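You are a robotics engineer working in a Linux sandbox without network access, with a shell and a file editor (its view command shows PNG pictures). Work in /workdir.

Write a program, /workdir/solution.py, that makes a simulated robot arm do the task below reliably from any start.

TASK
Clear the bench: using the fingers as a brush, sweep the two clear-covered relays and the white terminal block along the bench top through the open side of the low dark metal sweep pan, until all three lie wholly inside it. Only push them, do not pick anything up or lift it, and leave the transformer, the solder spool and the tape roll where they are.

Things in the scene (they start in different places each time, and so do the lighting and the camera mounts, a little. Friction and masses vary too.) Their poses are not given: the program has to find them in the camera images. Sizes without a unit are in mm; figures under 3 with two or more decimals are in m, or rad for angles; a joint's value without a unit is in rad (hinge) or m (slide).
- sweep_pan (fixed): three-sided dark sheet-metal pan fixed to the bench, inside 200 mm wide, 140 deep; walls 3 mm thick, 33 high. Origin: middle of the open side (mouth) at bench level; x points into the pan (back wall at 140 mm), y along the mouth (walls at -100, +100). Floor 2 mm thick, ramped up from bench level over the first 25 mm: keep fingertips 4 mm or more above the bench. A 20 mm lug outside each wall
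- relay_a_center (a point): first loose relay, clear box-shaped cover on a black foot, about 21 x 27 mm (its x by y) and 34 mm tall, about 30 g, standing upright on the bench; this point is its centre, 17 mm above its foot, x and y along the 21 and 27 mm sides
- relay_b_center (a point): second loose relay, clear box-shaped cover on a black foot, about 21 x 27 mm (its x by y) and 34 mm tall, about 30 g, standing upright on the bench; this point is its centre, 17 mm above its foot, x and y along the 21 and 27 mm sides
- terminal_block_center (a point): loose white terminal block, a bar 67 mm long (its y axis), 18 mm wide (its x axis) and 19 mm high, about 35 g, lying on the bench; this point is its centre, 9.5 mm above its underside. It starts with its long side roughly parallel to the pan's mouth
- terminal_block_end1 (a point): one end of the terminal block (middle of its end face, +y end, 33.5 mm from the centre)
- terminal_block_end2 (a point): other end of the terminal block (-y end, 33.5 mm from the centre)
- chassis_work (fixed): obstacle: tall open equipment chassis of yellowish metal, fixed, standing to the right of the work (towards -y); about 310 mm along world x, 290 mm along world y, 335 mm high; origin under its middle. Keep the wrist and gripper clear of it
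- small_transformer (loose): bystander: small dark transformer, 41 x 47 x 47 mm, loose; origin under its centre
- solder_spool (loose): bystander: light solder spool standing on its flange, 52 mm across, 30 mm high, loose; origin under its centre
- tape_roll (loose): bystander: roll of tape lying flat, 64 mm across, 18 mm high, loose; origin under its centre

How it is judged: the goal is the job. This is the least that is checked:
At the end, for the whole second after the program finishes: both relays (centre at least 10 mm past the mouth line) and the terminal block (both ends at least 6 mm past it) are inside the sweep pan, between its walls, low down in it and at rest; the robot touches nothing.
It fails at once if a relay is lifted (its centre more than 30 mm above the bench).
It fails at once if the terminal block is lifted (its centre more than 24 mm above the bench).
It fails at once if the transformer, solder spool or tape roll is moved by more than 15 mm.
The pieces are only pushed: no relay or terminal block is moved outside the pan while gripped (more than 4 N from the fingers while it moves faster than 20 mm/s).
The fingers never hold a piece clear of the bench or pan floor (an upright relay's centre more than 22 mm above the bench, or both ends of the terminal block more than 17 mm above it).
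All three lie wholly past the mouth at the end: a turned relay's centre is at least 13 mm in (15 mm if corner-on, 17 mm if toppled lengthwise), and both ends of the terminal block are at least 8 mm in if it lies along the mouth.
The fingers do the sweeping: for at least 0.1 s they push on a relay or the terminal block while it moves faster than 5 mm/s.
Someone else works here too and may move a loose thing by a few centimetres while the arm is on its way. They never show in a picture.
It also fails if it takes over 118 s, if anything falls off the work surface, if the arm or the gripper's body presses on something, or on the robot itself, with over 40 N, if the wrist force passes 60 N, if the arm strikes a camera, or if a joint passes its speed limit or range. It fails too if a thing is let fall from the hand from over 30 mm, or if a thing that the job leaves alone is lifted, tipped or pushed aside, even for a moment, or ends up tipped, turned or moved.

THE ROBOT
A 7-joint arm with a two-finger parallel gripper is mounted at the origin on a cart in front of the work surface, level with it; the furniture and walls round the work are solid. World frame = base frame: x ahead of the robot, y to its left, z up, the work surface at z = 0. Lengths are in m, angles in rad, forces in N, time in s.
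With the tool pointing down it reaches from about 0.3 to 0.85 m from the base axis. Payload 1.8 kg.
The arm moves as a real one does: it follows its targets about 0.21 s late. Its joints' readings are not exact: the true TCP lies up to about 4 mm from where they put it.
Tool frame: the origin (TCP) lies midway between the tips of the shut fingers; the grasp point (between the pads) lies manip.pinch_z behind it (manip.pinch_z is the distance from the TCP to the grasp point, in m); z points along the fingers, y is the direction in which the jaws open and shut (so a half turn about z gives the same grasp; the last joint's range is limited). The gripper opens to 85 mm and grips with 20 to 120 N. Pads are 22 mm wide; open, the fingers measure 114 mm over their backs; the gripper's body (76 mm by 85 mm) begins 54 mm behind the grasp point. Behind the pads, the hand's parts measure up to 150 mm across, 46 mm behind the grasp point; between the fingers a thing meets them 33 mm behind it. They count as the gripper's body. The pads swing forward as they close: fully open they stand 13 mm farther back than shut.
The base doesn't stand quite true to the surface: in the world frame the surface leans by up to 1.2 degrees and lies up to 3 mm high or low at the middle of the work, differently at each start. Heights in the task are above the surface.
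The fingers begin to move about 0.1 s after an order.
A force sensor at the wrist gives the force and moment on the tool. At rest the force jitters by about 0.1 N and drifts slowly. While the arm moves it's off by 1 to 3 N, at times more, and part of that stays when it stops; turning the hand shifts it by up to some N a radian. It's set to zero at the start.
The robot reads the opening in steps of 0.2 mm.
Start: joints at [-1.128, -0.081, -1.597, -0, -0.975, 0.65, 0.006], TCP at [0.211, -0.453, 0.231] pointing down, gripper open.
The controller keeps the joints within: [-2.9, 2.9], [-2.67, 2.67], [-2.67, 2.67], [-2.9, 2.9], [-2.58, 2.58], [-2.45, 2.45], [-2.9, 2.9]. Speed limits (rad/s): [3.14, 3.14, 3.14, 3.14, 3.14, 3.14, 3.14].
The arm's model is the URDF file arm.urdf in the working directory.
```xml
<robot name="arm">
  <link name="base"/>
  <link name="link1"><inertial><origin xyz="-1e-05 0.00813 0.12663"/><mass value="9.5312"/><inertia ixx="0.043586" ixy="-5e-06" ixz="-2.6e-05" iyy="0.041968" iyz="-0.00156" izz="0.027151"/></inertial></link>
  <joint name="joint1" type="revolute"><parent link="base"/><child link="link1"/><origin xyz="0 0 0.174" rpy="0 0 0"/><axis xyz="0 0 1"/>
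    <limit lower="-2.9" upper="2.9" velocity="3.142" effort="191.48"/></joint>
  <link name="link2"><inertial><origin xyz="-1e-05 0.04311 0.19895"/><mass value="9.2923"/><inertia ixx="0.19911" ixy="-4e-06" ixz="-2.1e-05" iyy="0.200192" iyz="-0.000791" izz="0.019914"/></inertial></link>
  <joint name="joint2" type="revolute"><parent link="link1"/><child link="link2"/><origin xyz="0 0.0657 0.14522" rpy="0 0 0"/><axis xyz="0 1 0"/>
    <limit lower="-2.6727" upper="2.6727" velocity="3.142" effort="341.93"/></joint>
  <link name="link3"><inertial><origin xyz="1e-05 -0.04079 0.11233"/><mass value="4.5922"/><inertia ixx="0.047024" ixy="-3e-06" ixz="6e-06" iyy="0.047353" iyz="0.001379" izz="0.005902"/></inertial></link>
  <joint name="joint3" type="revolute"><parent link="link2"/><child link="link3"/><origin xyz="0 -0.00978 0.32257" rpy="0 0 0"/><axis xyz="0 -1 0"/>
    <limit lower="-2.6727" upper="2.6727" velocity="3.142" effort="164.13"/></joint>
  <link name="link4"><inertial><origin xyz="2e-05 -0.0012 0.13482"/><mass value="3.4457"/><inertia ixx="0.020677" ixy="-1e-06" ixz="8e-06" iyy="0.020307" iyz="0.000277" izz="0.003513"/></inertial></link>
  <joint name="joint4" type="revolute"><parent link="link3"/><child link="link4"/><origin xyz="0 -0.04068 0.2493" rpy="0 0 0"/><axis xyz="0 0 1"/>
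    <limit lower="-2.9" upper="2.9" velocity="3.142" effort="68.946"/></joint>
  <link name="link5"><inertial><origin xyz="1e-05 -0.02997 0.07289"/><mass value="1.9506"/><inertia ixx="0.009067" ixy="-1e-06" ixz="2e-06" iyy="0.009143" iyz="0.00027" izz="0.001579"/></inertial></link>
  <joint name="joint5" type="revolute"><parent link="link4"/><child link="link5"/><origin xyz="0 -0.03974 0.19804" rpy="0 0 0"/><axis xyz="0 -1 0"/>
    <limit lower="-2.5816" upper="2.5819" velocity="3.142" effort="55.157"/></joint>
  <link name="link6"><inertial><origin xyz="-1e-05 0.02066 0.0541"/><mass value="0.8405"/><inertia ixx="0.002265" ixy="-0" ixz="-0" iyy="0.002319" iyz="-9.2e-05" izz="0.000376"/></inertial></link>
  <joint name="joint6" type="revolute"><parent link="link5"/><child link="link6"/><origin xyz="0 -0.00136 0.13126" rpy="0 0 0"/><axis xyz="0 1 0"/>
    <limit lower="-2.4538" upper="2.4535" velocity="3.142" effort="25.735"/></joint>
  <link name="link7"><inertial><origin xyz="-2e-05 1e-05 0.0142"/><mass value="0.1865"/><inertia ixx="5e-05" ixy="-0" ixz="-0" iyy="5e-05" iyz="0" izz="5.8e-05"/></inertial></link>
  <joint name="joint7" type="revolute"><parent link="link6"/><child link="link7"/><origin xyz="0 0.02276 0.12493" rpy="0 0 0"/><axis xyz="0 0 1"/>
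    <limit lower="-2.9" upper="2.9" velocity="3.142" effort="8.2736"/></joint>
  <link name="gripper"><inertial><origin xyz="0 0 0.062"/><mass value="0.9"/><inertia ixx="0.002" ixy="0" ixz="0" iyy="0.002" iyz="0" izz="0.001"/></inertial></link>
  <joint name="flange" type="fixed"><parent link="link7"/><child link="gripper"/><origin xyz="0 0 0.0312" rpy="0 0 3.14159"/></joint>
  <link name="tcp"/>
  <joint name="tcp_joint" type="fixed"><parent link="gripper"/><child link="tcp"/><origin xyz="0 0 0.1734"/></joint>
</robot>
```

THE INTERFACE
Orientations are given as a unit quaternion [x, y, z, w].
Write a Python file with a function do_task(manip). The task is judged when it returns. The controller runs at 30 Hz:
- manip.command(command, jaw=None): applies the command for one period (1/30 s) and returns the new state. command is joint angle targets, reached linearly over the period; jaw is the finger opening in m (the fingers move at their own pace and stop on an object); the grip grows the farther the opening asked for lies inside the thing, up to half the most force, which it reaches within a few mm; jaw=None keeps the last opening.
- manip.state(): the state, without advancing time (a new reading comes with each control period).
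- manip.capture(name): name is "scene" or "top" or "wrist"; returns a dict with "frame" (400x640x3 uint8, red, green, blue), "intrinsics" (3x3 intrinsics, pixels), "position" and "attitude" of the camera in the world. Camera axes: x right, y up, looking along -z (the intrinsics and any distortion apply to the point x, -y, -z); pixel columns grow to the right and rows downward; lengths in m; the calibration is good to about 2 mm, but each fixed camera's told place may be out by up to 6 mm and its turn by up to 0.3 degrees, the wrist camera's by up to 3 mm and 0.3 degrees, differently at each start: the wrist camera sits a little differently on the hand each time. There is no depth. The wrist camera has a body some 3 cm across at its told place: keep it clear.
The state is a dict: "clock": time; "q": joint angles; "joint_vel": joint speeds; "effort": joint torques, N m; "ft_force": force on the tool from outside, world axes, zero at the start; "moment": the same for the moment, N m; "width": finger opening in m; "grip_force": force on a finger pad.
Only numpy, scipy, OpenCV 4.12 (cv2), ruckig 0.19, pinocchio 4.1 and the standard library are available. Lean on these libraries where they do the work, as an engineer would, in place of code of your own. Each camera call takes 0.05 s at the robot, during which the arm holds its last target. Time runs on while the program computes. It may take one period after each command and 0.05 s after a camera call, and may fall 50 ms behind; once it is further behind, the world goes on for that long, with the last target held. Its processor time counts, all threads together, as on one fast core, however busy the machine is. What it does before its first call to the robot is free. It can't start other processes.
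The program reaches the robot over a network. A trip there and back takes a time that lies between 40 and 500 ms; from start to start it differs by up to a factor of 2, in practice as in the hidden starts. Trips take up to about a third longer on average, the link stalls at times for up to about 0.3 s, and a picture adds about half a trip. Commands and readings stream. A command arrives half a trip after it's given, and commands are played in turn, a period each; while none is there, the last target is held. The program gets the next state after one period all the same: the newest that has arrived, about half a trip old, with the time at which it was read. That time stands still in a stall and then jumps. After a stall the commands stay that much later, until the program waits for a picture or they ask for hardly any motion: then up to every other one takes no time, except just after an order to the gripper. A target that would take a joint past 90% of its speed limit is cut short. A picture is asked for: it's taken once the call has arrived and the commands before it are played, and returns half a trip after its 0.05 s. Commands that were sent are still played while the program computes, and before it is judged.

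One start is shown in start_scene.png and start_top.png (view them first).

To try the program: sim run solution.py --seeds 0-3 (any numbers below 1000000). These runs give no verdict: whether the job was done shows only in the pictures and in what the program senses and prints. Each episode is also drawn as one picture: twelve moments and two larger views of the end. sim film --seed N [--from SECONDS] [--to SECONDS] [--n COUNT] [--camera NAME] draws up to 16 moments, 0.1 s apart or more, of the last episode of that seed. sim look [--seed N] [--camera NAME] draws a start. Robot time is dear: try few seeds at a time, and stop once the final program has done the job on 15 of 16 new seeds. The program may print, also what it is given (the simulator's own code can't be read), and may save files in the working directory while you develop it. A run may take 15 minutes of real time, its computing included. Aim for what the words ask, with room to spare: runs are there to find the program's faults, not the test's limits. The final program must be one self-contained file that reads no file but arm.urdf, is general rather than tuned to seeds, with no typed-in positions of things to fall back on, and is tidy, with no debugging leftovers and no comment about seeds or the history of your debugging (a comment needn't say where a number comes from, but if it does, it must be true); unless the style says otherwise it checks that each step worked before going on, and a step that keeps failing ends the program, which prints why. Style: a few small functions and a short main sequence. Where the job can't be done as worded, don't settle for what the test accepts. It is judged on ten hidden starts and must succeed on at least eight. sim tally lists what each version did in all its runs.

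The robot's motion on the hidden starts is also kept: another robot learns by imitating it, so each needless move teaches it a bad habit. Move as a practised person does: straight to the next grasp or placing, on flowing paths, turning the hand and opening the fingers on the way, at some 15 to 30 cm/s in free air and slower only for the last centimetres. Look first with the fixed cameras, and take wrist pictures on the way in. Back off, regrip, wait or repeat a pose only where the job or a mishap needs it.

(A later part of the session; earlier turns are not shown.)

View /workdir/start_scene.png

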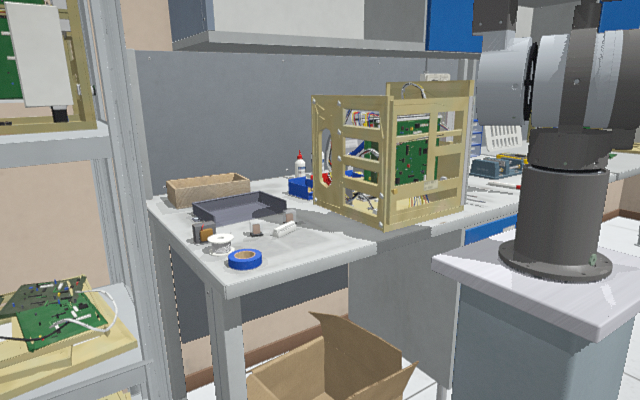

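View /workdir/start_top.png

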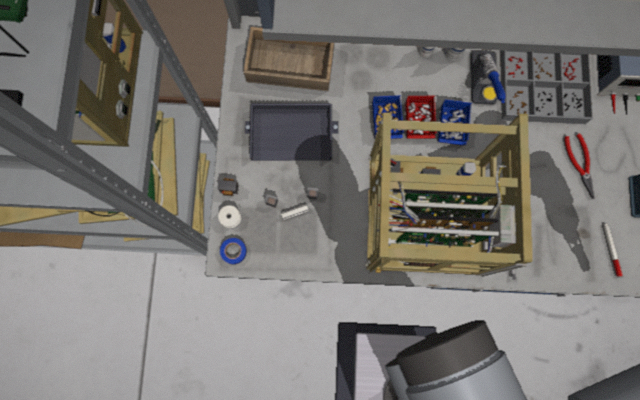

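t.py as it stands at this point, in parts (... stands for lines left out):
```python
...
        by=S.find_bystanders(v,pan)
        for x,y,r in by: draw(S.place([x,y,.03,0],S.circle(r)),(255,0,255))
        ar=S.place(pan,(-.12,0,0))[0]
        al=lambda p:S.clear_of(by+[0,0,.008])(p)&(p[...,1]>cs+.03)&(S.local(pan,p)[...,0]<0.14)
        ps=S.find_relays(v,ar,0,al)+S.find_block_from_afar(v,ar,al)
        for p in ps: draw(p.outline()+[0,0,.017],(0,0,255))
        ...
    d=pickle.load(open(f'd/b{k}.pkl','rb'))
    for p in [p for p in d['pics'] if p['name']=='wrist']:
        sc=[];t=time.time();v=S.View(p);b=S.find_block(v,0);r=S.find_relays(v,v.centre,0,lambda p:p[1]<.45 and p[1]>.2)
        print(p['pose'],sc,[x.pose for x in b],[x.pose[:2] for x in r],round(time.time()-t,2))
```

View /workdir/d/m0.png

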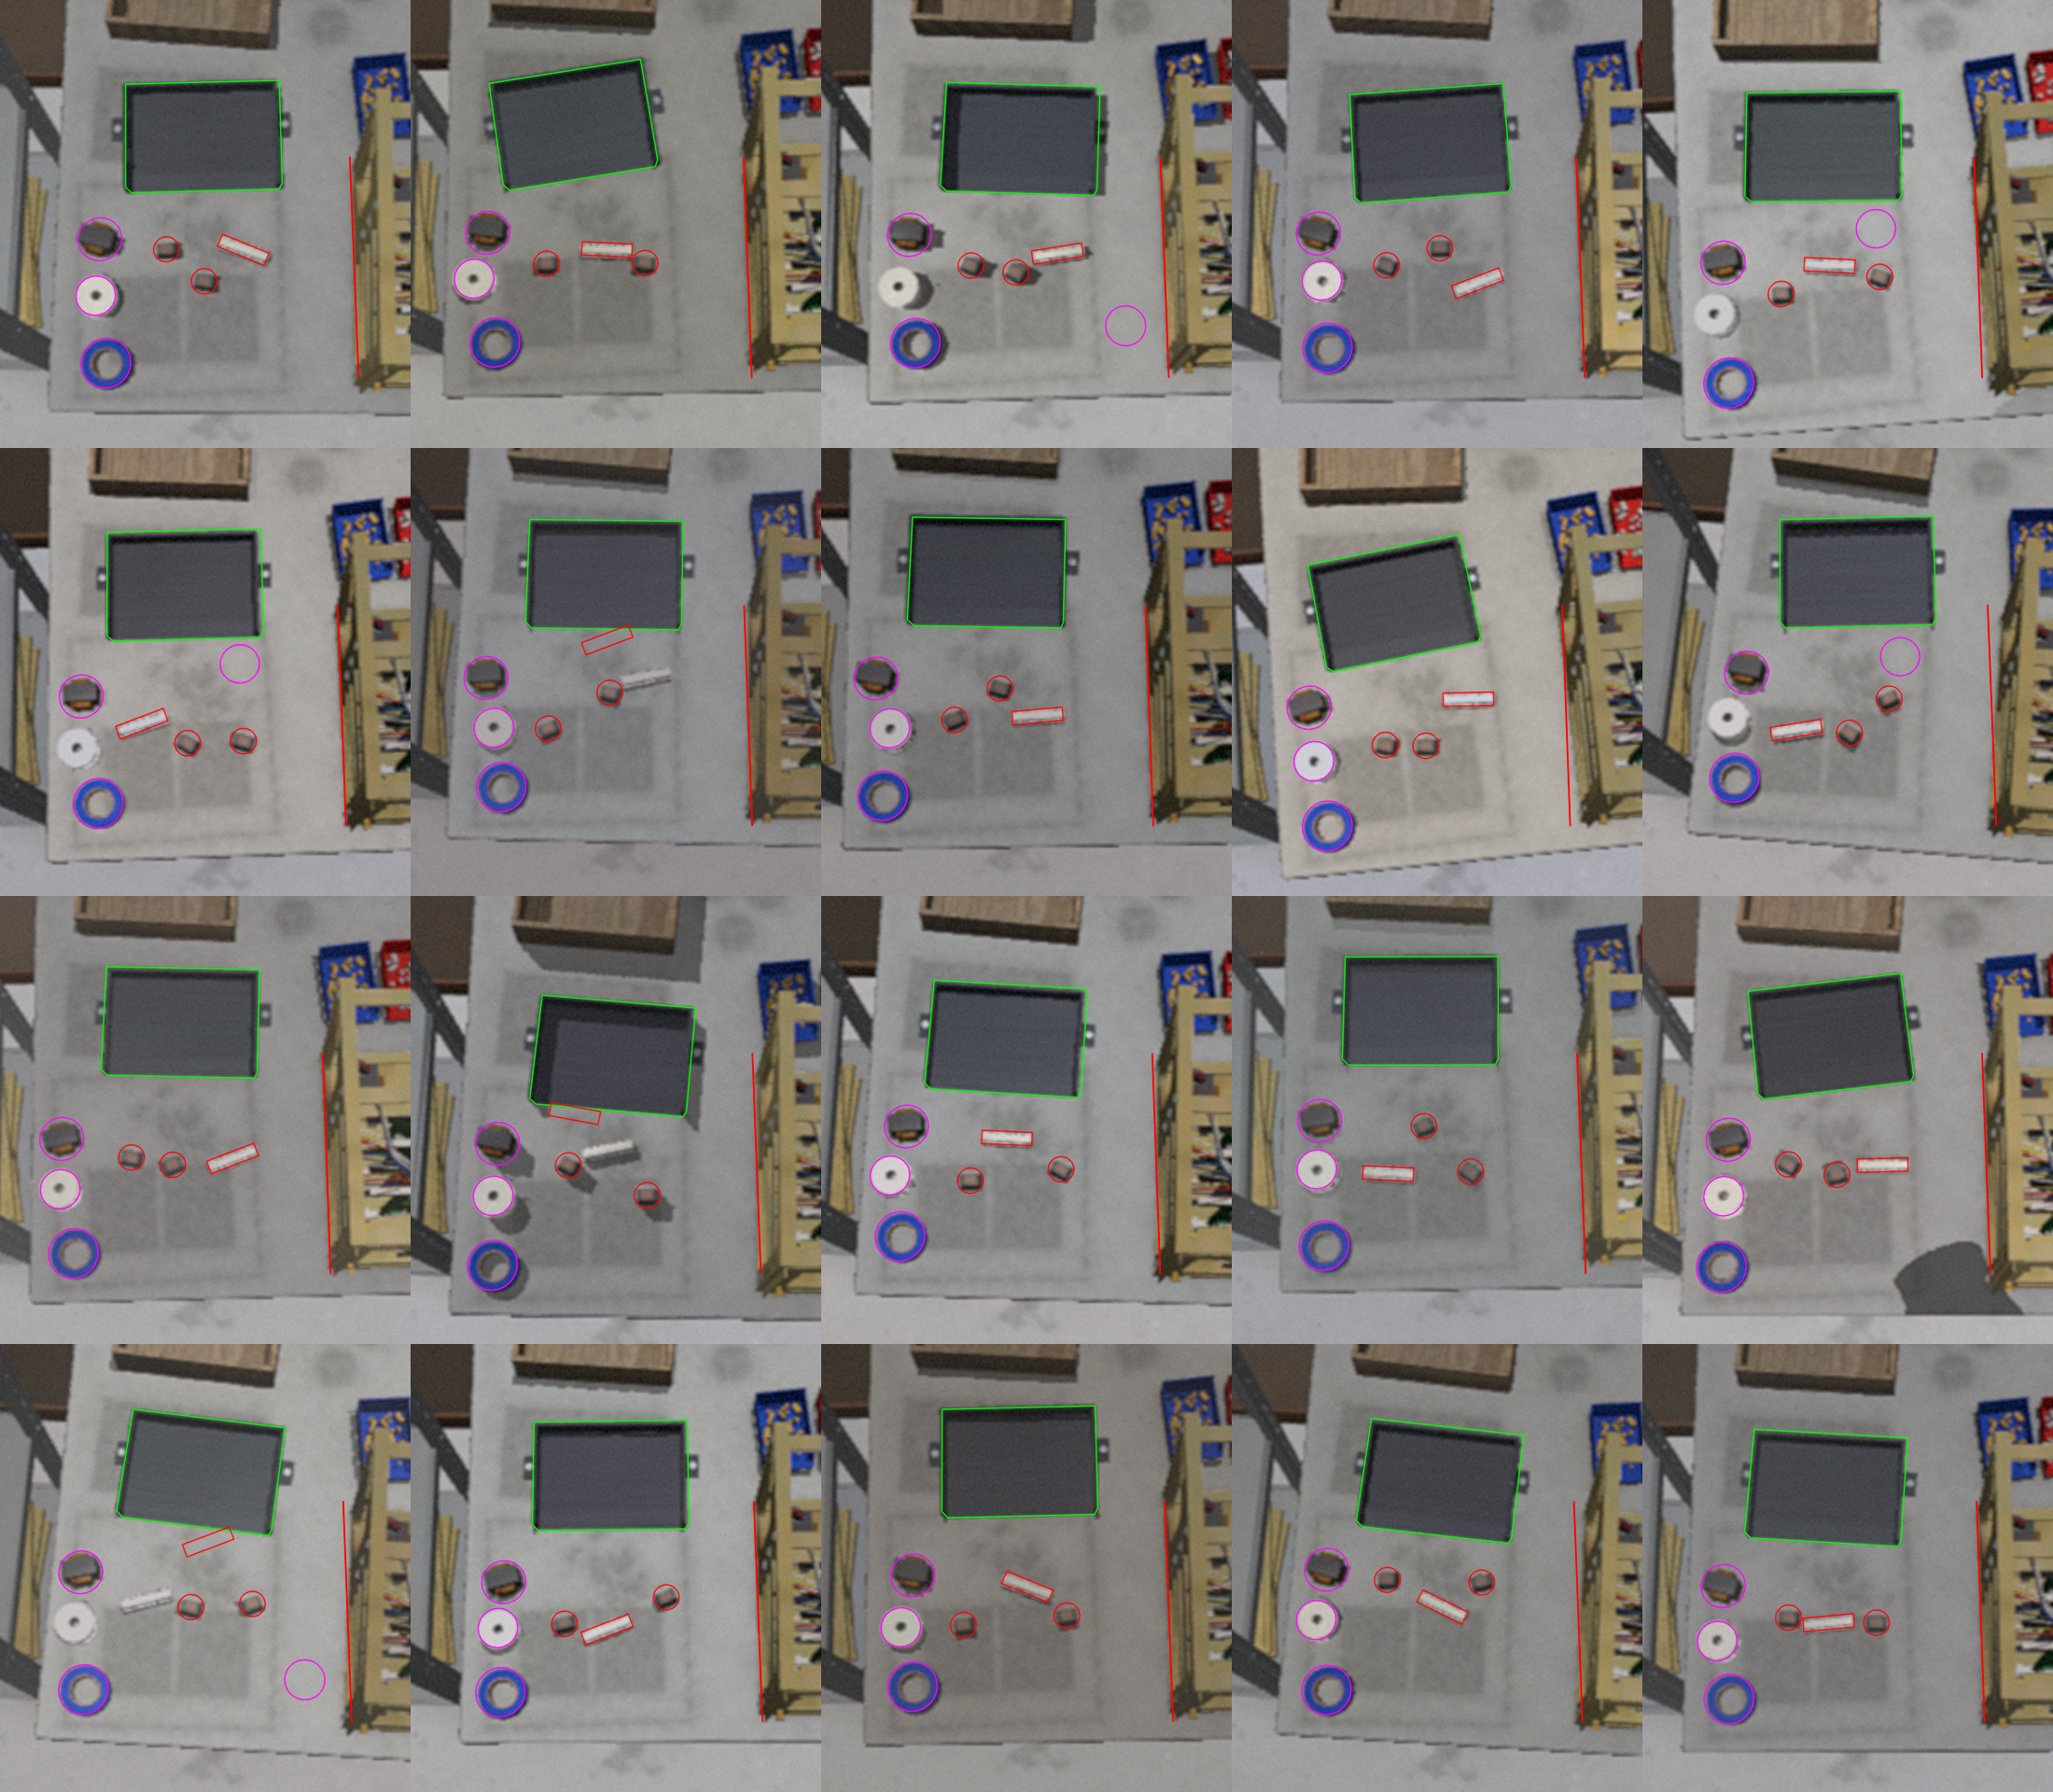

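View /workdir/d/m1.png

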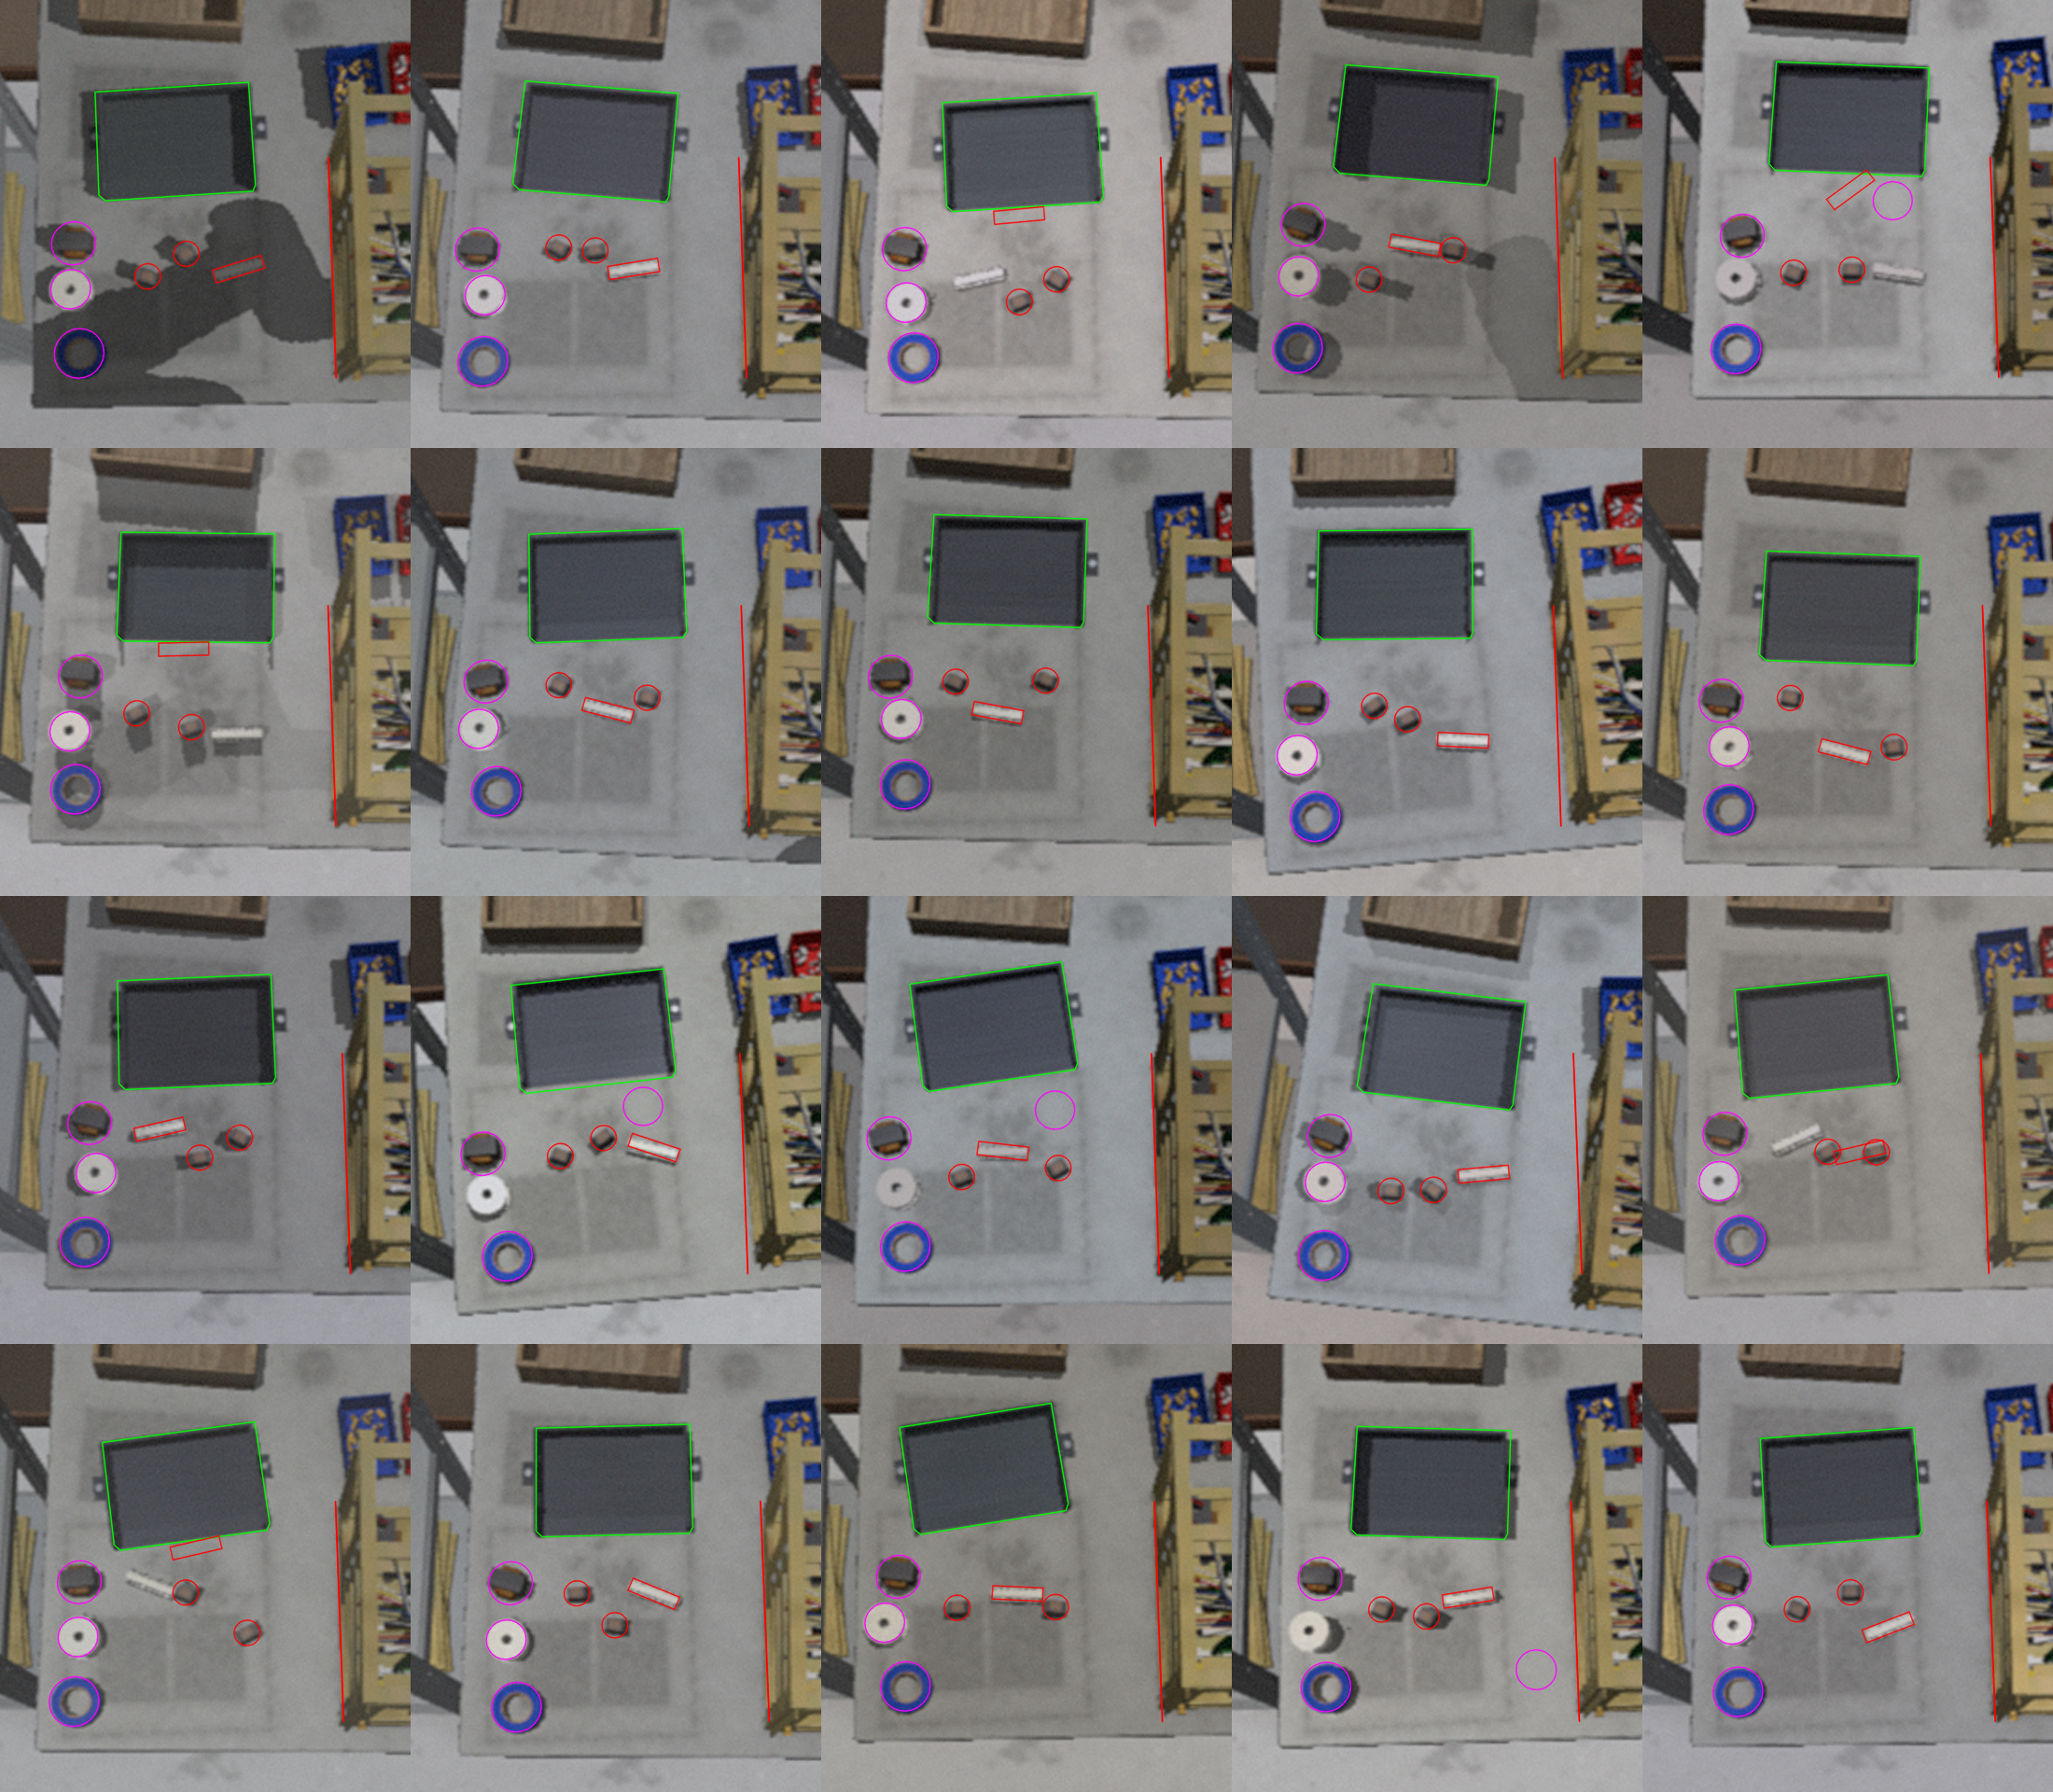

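```bash
cd /workdir; python3 - <<'E'
s=open('solution.py').read()
s=s.replace('''    def search(self, image, shape, size, centre, z, half, step, yaws=(0.0,), allowed=None):
        """Best match of the pattern shape(x, y) on the plane at height z: pose and correlation."""
''','''    def search(self, image, shape, size, centre, z, half, step, yaws=(0.0,), allowed=None, faint=0.05):
        """Best match of the pattern shape(x, y) on the plane at height z: pose and correlation.

        Patches whose spread of values is as low as faint are marked down.
        """
''')
s=s.replace('''        veto = 0 if''','''        mean, square = (cv2.blur(p, grid.shape[:2])[n:-n, n:-n] for p in (plan, plan ** 2))
        variance = (square - mean ** 2).clip(0)
        strength = np.sqrt(variance / (variance + faint ** 2))
        veto = 0 if''')
s=s.replace("score = cv2.matchTemplate(plan, pattern, cv2.TM_CCOEFF_NORMED) - veto","score = strength * cv2.matchTemplate(plan, pattern, cv2.TM_CCOEFF_NORMED) - veto")
s=s.replace('''def disc(radius):
    return lambda x, y: np.hypot(x, y) < radius
''','''def ring(inner, outer):
    return lambda x, y: (np.hypot(x, y) >= inner) & (np.hypot(x, y) < outer)
''')
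a=s.index("    models = [");b=s.index("    found = []")
s=s[:a]+'''    hole = cv2.morphologyEx(top.shade, cv2.MORPH_BLACKHAT, np.ones((7, 7), np.uint8))
    models = [("tape roll", blue - red, ring(0.019, 0.033), 0.018, 0.032),
              ("transformer", 10 * orange - top.shade, ring(0, 0.025), 0.030, 0.029),
              ("spool", top.shade - 2 * hole, ring(0.005, 0.026), 0.030, 0.026)]
'''+s[b:]
s=s.replace("bar(BLOCK_WIDTH, BLOCK_LENGTH), 0.04,","bar(0.015, BLOCK_LENGTH), 0.04,")
s=s.replace("top.search(bright, bar","top.search(bright.clip(0, 0.3), bar")
a=s.index("    def rows(x, y)");b=s.index("def mount_error")
s=s[:a]+'''    def rows(x, y):
        along = (y % SCREW_PITCH) - SCREW_PITCH / 2
        return np.exp(-((np.abs(x) - SCREW_ROW) ** 2 + along ** 2) / 0.002 ** 2) * (np.abs(y) < BLOCK_LENGTH / 2)

    pose, score = view.search(cv2.GaussianBlur(spots, None, 1.2), rows, 0.035,
                              view.centre[:2] - (0.01, 0), bench + SCREW_HEIGHT, (0.09, 0.17), 0.0014,
                              np.radians(range(-90, 90, 4)), faint=0.005)
    screws = [(x, (i - 3.5) * SCREW_PITCH, 0) for x in (-SCREW_ROW, SCREW_ROW) for i in range(8)]
    guesses = [np.r_[place(pose, (0, slip * SCREW_PITCH, 0))[0], pose[3]] for slip in (-1, 0, 1)]
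    fits = [view.refine(spots, screws, np.ones(16), guess, (0.002, 0.002, 0.008, 0.05), 5) for guess in guesses]
    pose, sharpness = max(fits, key=lambda fit: fit[1])
    DBG.append((round(float(sharpness),3),[round(float(f[1]),3) for f in fits]))
    return [Piece("block", pose - (0, 0, SCREW_HEIGHT, 0))] if score > 0.4 else []


DBG=[]
'''+s[b:]
s=s.replace(".clip(0, 0.2)",".clip(0, 0.3)")
open('solution.py','w').write(s)
s=open('t.py').read()
s=s.replace("print(p['pose'],sc,","print(p['pose'],sc,S.DBG[-1],").replace("[...,0]<0.14)","[...,0]<-0.02)")
open('t.py','w').write(s)
E
python3 t.py
```

View /workdir/d/m0.png

View /workdir/d/m1.png

```text
0 [0.88, 0.85, 0.82, 0.55, 0.66] 3 [0.5566 0.3162 0.     0.002 ] 0.118 0.11
1 the spool is not in the top picture [0.86, 0.85, 0.82, 0.5]
2 the spool is not in the top picture [0.84, 0.84, 0.8, 0.46]
3 [0.88, 0.85, 0.82, 0.62, 0.75] 3 [0.5475 0.3196 0.     0.0518] 0.126 0.09
4 the spool is not in the top picture [0.83, 0.85, 0.83, 0.43]
5 the spool is not in the top picture [0.83, 0.83, 0.83, 0.42]
6 [0.88, 0.84, 0.83, 0.5, 0.57] 3 [ 0.5711  0.3305  0.     -0.0358] 0.14 0.09
7 [0.84, 0.84, 0.81, 0.55, 0.7] 3 [ 0.5749  0.369   0.     -0.04  ] 0.153 0.09
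8 the spool is not in the top picture [0.87, 0.85, 0.83, 0.49]
9 [0.75, 0.85, 0.81, 0.51, 0.69] 3 [0.5741 0.3004 0.     0.    ] 0.124 0.09
10 [0.86, 0.82, 0.84, 0.56, 0.76] 3 [ 0.5718  0.349   0.     -0.0438] 0.155 0.09
11 [0.81, 0.84, 0.81, 0.56, 0.51] 3 [ 0.5242  0.3251  0.     -0.1116] 0.129 0.09
12 [0.83, 0.84, 0.84, 0.51, 0.66] 3 [ 0.5485  0.3458  0.     -0.0838] 0.144 0.09
13 [0.87, 0.83, 0.82, 0.6, 0.75] 3 [ 0.588   0.3364  0.     -0.022 ] 0.124 0.09
14 [0.9, 0.85, 0.83, 0.56, 0.75] 3 [0.5521 0.3301 0.     0.0978] 0.132 0.09
15 the spool is not in the top picture [0.87, 0.84, 0.83, 0.47]
16 [0.84, 0.84, 0.83, 0.51, 0.72] 3 [ 0.5641  0.3212  0.     -0.01  ] 0.127 0.09
17 [0.87, 0.84, 0.83, 0.56, 0.73] 3 [0.5834 0.3229 0.     0.    ] 0.127 0.09
18 [0.89, 0.84, 0.83, 0.54, 0.71] 3 [ 0.5566  0.3186  0.     -0.1396] 0.129 0.09
19 [0.9, 0.82, 0.83, 0.55, 0.74] 3 [ 0.5471  0.3476  0.     -0.0838] 0.14 0.09
20 [0.77, 0.82, 0.77, 0.65, 0.72] 3 [0.5506 0.3516 0.     0.044 ] 0.148 0.09
21 [0.84, 0.83, 0.84, 0.53, 0.69] 3 [ 0.5506  0.3478  0.     -0.1098] 0.148 0.09
22 the spool is not in the top picture [0.86, 0.84, 0.83, 0.5]
23 [0.85, 0.85, 0.81, 0.51, 0.48] 3 [ 0.5739  0.3486  0.     -0.1078] 0.155 0.09
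24 the spool is not in the top picture [0.79, 0.84, 0.83, 0.44]
25 [0.81, 0.83, 0.81, 0.61, 0.66] 3 [ 0.5528  0.3279  0.     -0.0358] 0.148 0.09
26 the spool is not in the top picture [0.88, 0.83, 0.83, 0.49]
27 [0.84, 0.85, 0.82, 0.6, 0.63] 3 [ 0.5764  0.3419  0.     -0.0538] 0.15 0.09
28 [0.83, 0.86, 0.82, 0.55, 0.73] 3 [ 0.558   0.3708  0.     -0.014 ] 0.157 0.09
29 [0.88, 0.84, 0.83, 0.63, 0.75] 3 [ 0.5235  0.3276  0.     -0.0618] 0.132 0.09
30 [0.88, 0.84, 0.8, 0.56, 0.52] 3 [0.5577 0.3248 0.     0.02  ] 0.129 0.09
31 [0.67, 0.86, 0.81, 0.54, 0.68] 3 [0.5597 0.3382 0.     0.0898] 0.146 0.09
32 the spool is not in the top picture [0.79, 0.84, 0.84, 0.43]
33 [0.81, 0.84, 0.81, 0.54, 0.7] 3 [ 0.537   0.3175  0.     -0.1476] 0.129 0.09
34 [0.87, 0.83, 0.83, 0.56, 0.49] 3 [0.5521 0.35   0.     0.0818] 0.134 0.09
35 [0.88, 0.83, 0.84, 0.51, 0.5] 3 [0.5499 0.3318 0.     0.1176] 0.138 0.09
[0.0042 0.0001 0.0015] 0.040445566177368164
[ 0.002   0.0009 -0.0017] 0.033499956130981445
[0.42 0.33 0.22 0.  ] [0.49] (0.065, [0.065, 0.062, 0.059]) [array([ 0.451 ,  0.328 ,  0.0005, -0.0318])] [array([0.435 , 0.4063]), array([0.4337, 0.2768])] 0.07
[0.42 0.33 0.22 0.  ] [0.53] (0.069, [0.069, 0.064, 0.059]) [array([ 0.4507,  0.3281, -0.0075, -0.0349])] [array([0.4351, 0.4066]), array([0.4338, 0.277 ])] 0.07
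[0.46 0.33 0.13 0.  ] [0.54] (0.119, [0.119, 0.116, 0.109]) [array([ 0.452 ,  0.328 ,  0.    , -0.0318])] [array([0.4357, 0.4063]), array([0.4345, 0.2773])] 0.07
[0.46 0.33 0.13 0.  ] [0.51] (0.096, [0.096, 0.096, 0.09]) [array([ 0.4518,  0.3448, -0.003 , -0.038 ])] [array([0.4359, 0.4062]), array([0.4345, 0.2774])] 0.07
[0.4  0.33 0.06 0.  ] [0.64] (0.252, [0.22, 0.252, 0.222]) [array([ 0.4526,  0.3278,  0.    , -0.0349])] [array([0.4359, 0.4061]), array([0.4345, 0.2771])] 0.07
[0.4  0.33 0.06 0.  ] [0.67] (0.259, [0.227, 0.259, 0.229]) [array([ 0.4526,  0.3277, -0.0005, -0.038 ])] [array([0.436 , 0.4061]), array([0.4345, 0.277 ])] 0.07
[0.55 0.33 0.06 0.  ] [0.28] (0.042, [0.032, 0.041, 0.042]) [] [] 0.07
[0.55 0.33 0.06 0.  ] [0.28] (0.024, [0.022, 0.024, 0.015]) [] [] 0.07
[0.42 0.33 0.22 0.  ] [0.57] (0.1, [0.099, 0.1, 0.094]) [array([ 0.4533,  0.2799, -0.009 ,  0.1078])] [array([0.4424, 0.4001]), array([0.43  , 0.3395])] 0.07
[0.42 0.33 0.22 0.  ] [0.49] (0.103, [0.085, 0.103, 0.101]) [array([ 0.4535,  0.2707, -0.015 ,  0.1203])] [array([0.4423, 0.4002]), array([0.43  , 0.3394])] 0.07
[0.46 0.33 0.13 0.  ] [0.37] (0.084, [0.075, 0.084, 0.072]) [] [array([0.4429, 0.4003]), array([0.4489, 0.345 ])] 0.07
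[0.46 0.33 0.13 0.  ] [0.65] (0.158, [0.148, 0.158, 0.129]) [array([ 0.4547,  0.2816, -0.0005,  0.1016])] [array([0.4427, 0.4004]), array([0.4487, 0.345 ])] 0.07
[0.4  0.33 0.06 0.  ] [0.69] (0.279, [0.243, 0.279, 0.248]) [array([ 0.4546,  0.2812, -0.002 ,  0.1078])] [array([0.4427, 0.4003]), array([0.4484, 0.3453])] 0.07
[0.4  0.33 0.06 0.  ] [0.7] (0.288, [0.288, 0.256, 0.219]) [array([ 0.4549,  0.2814, -0.0015,  0.1016])] [array([0.4429, 0.4004]), array([0.4486, 0.3453])] 0.07
[0.55 0.33 0.06 0.  ] [0.31] (0.058, [0.05, 0.058, 0.058]) [] [array([0.4558, 0.3453])] 0.07
[0.55 0.33 0.06 0.  ] [0.29] (0.062, [0.054, 0.062, 0.061]) [] [array([0.4574, 0.3452])] 0.07
```

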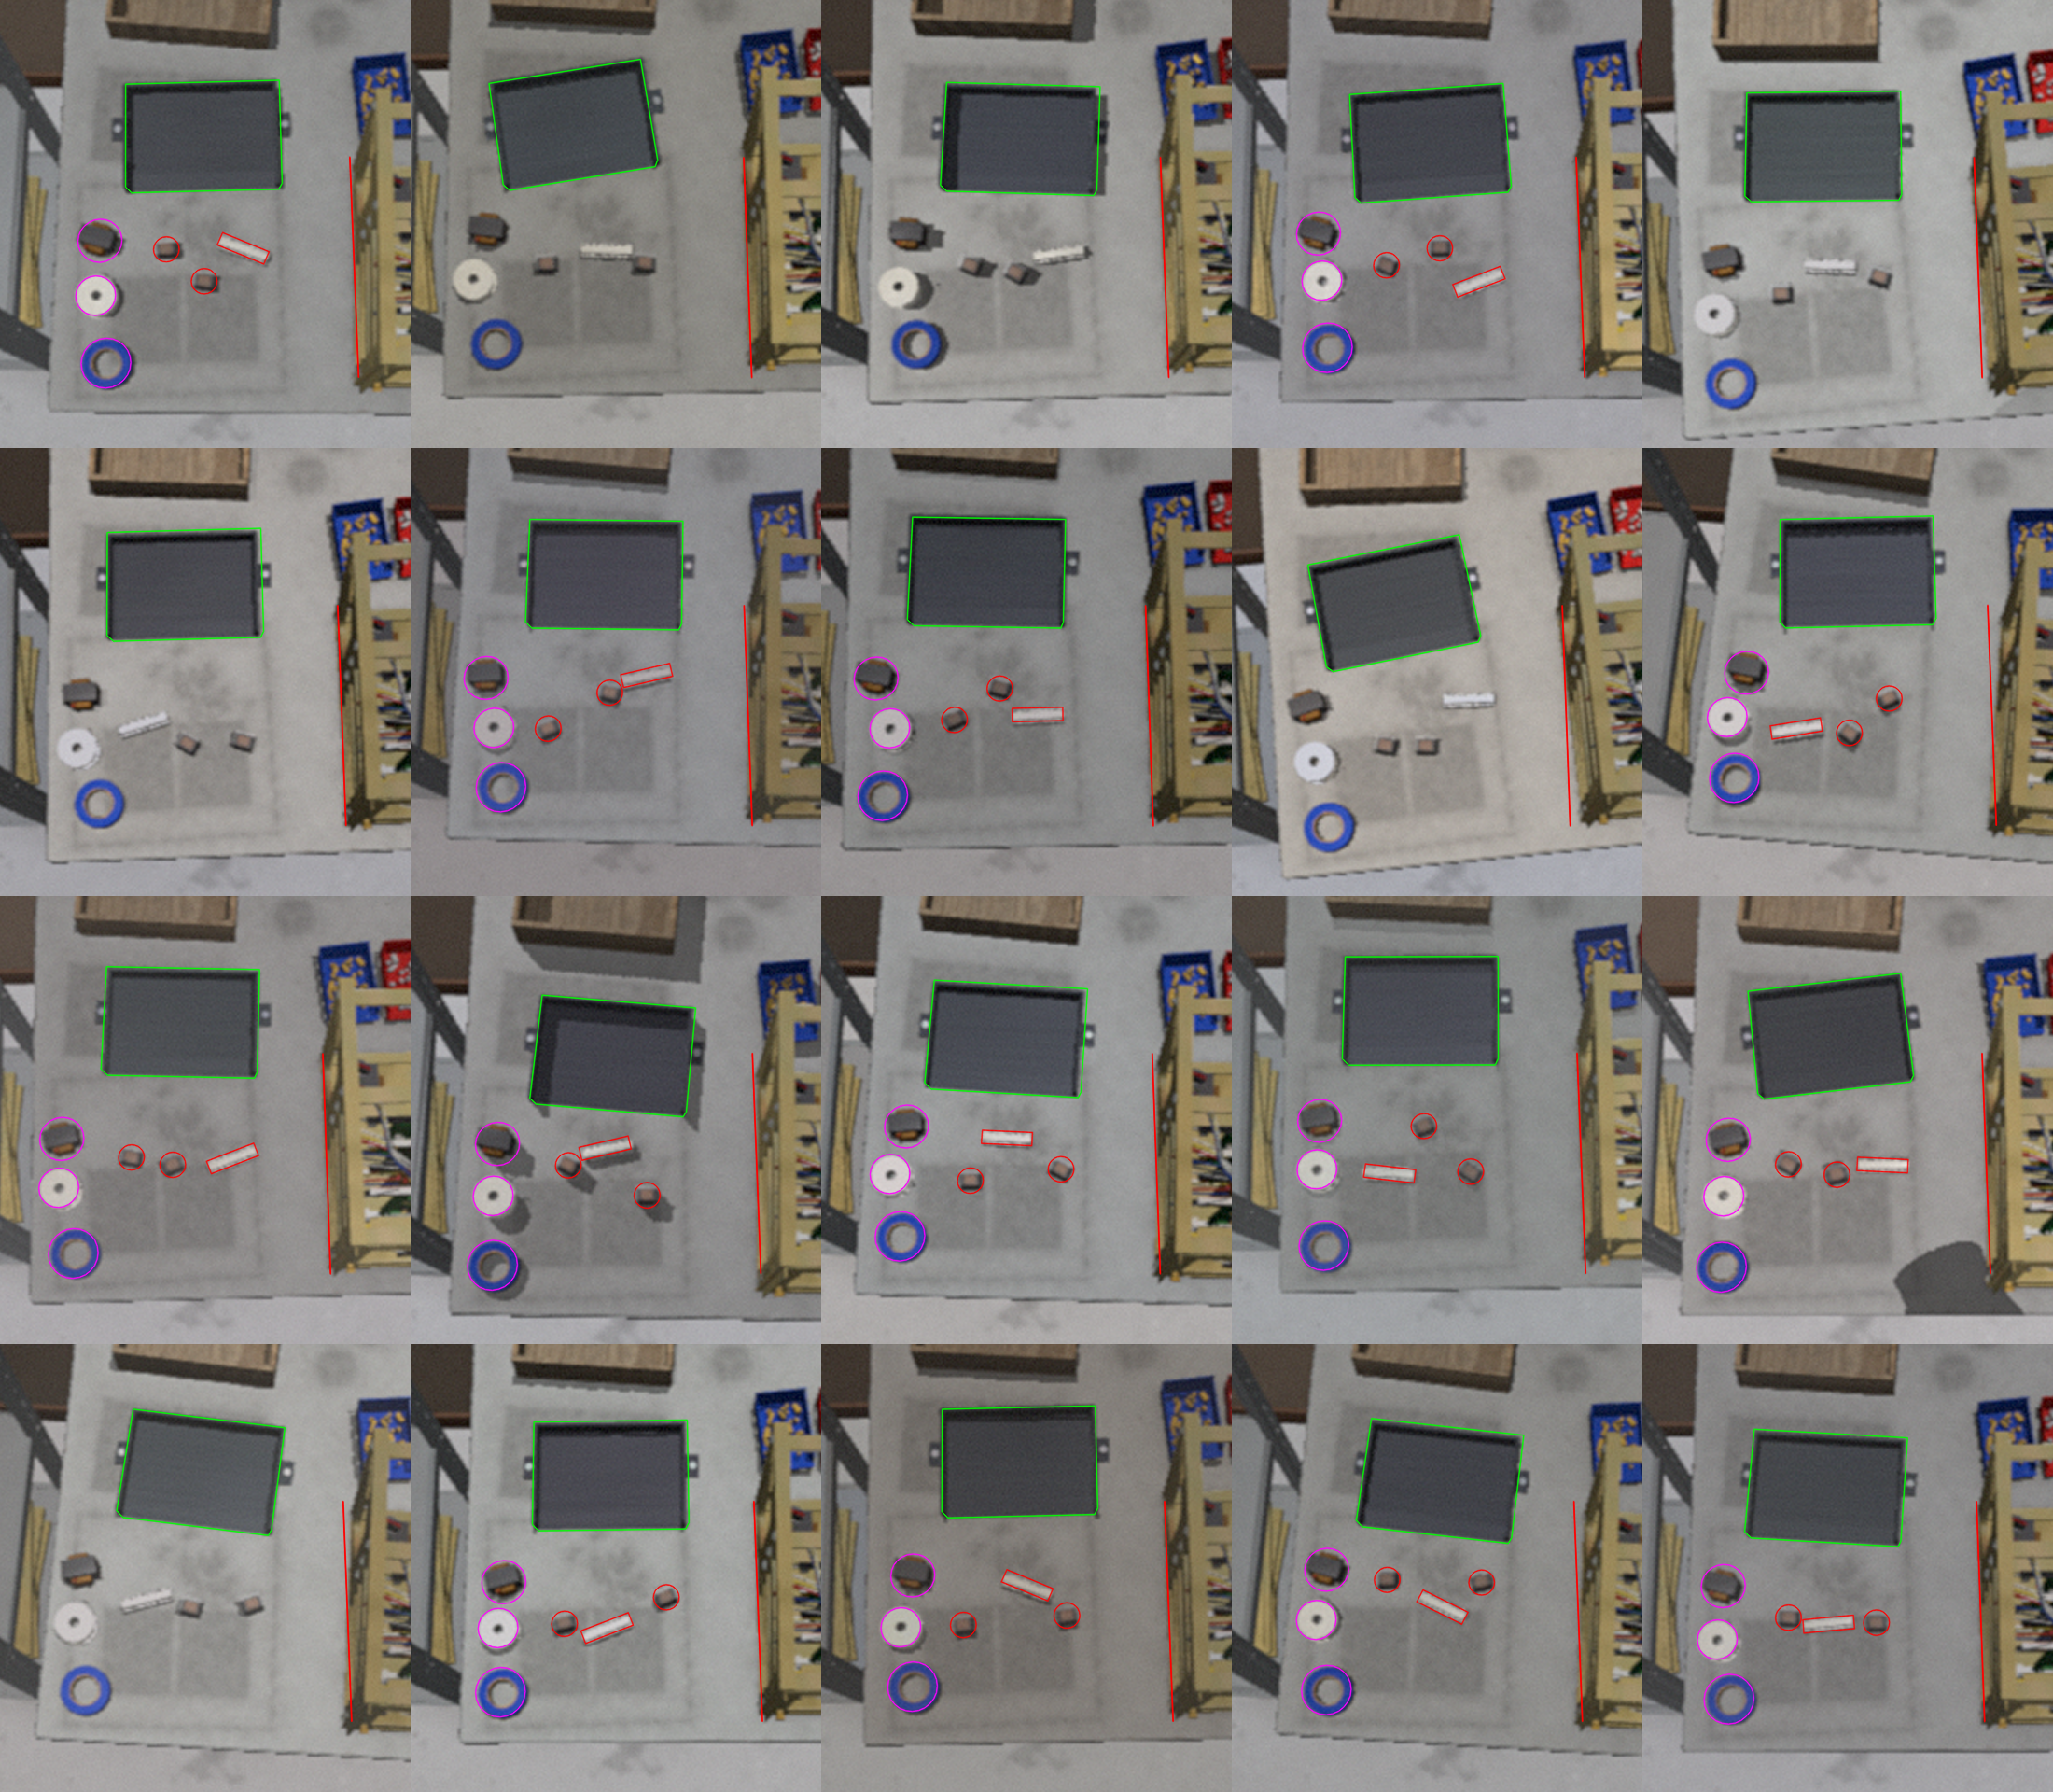

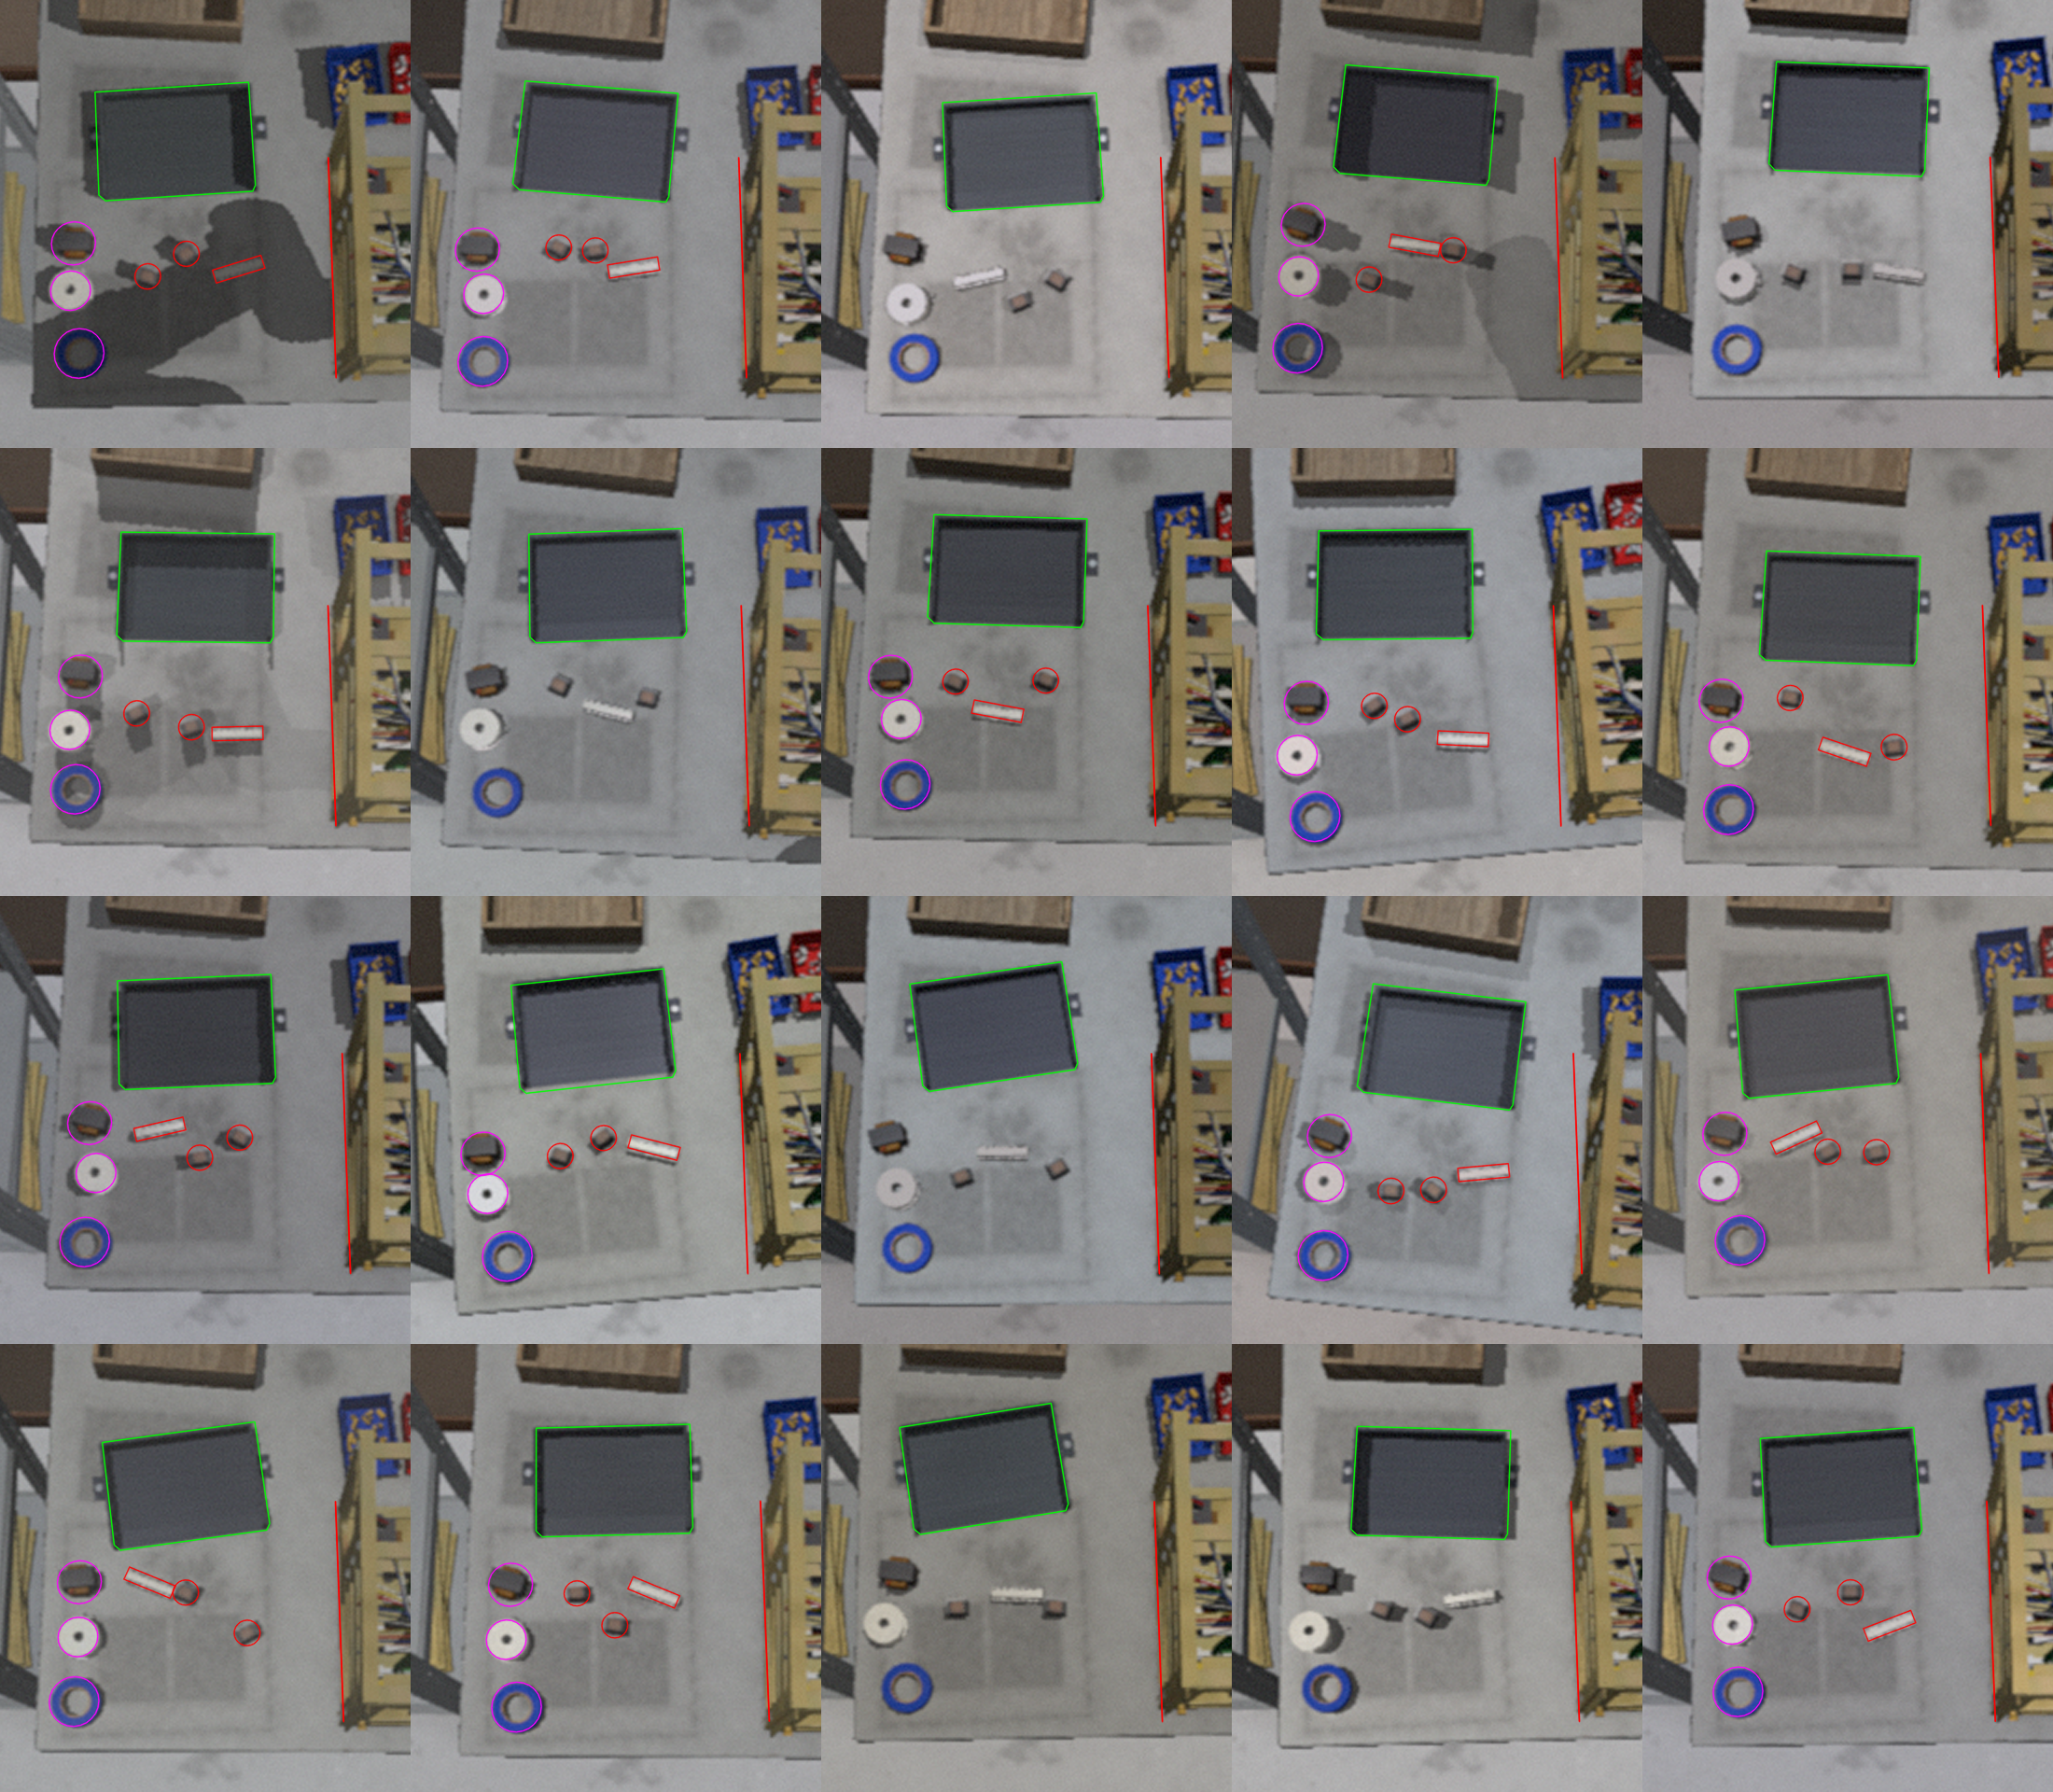

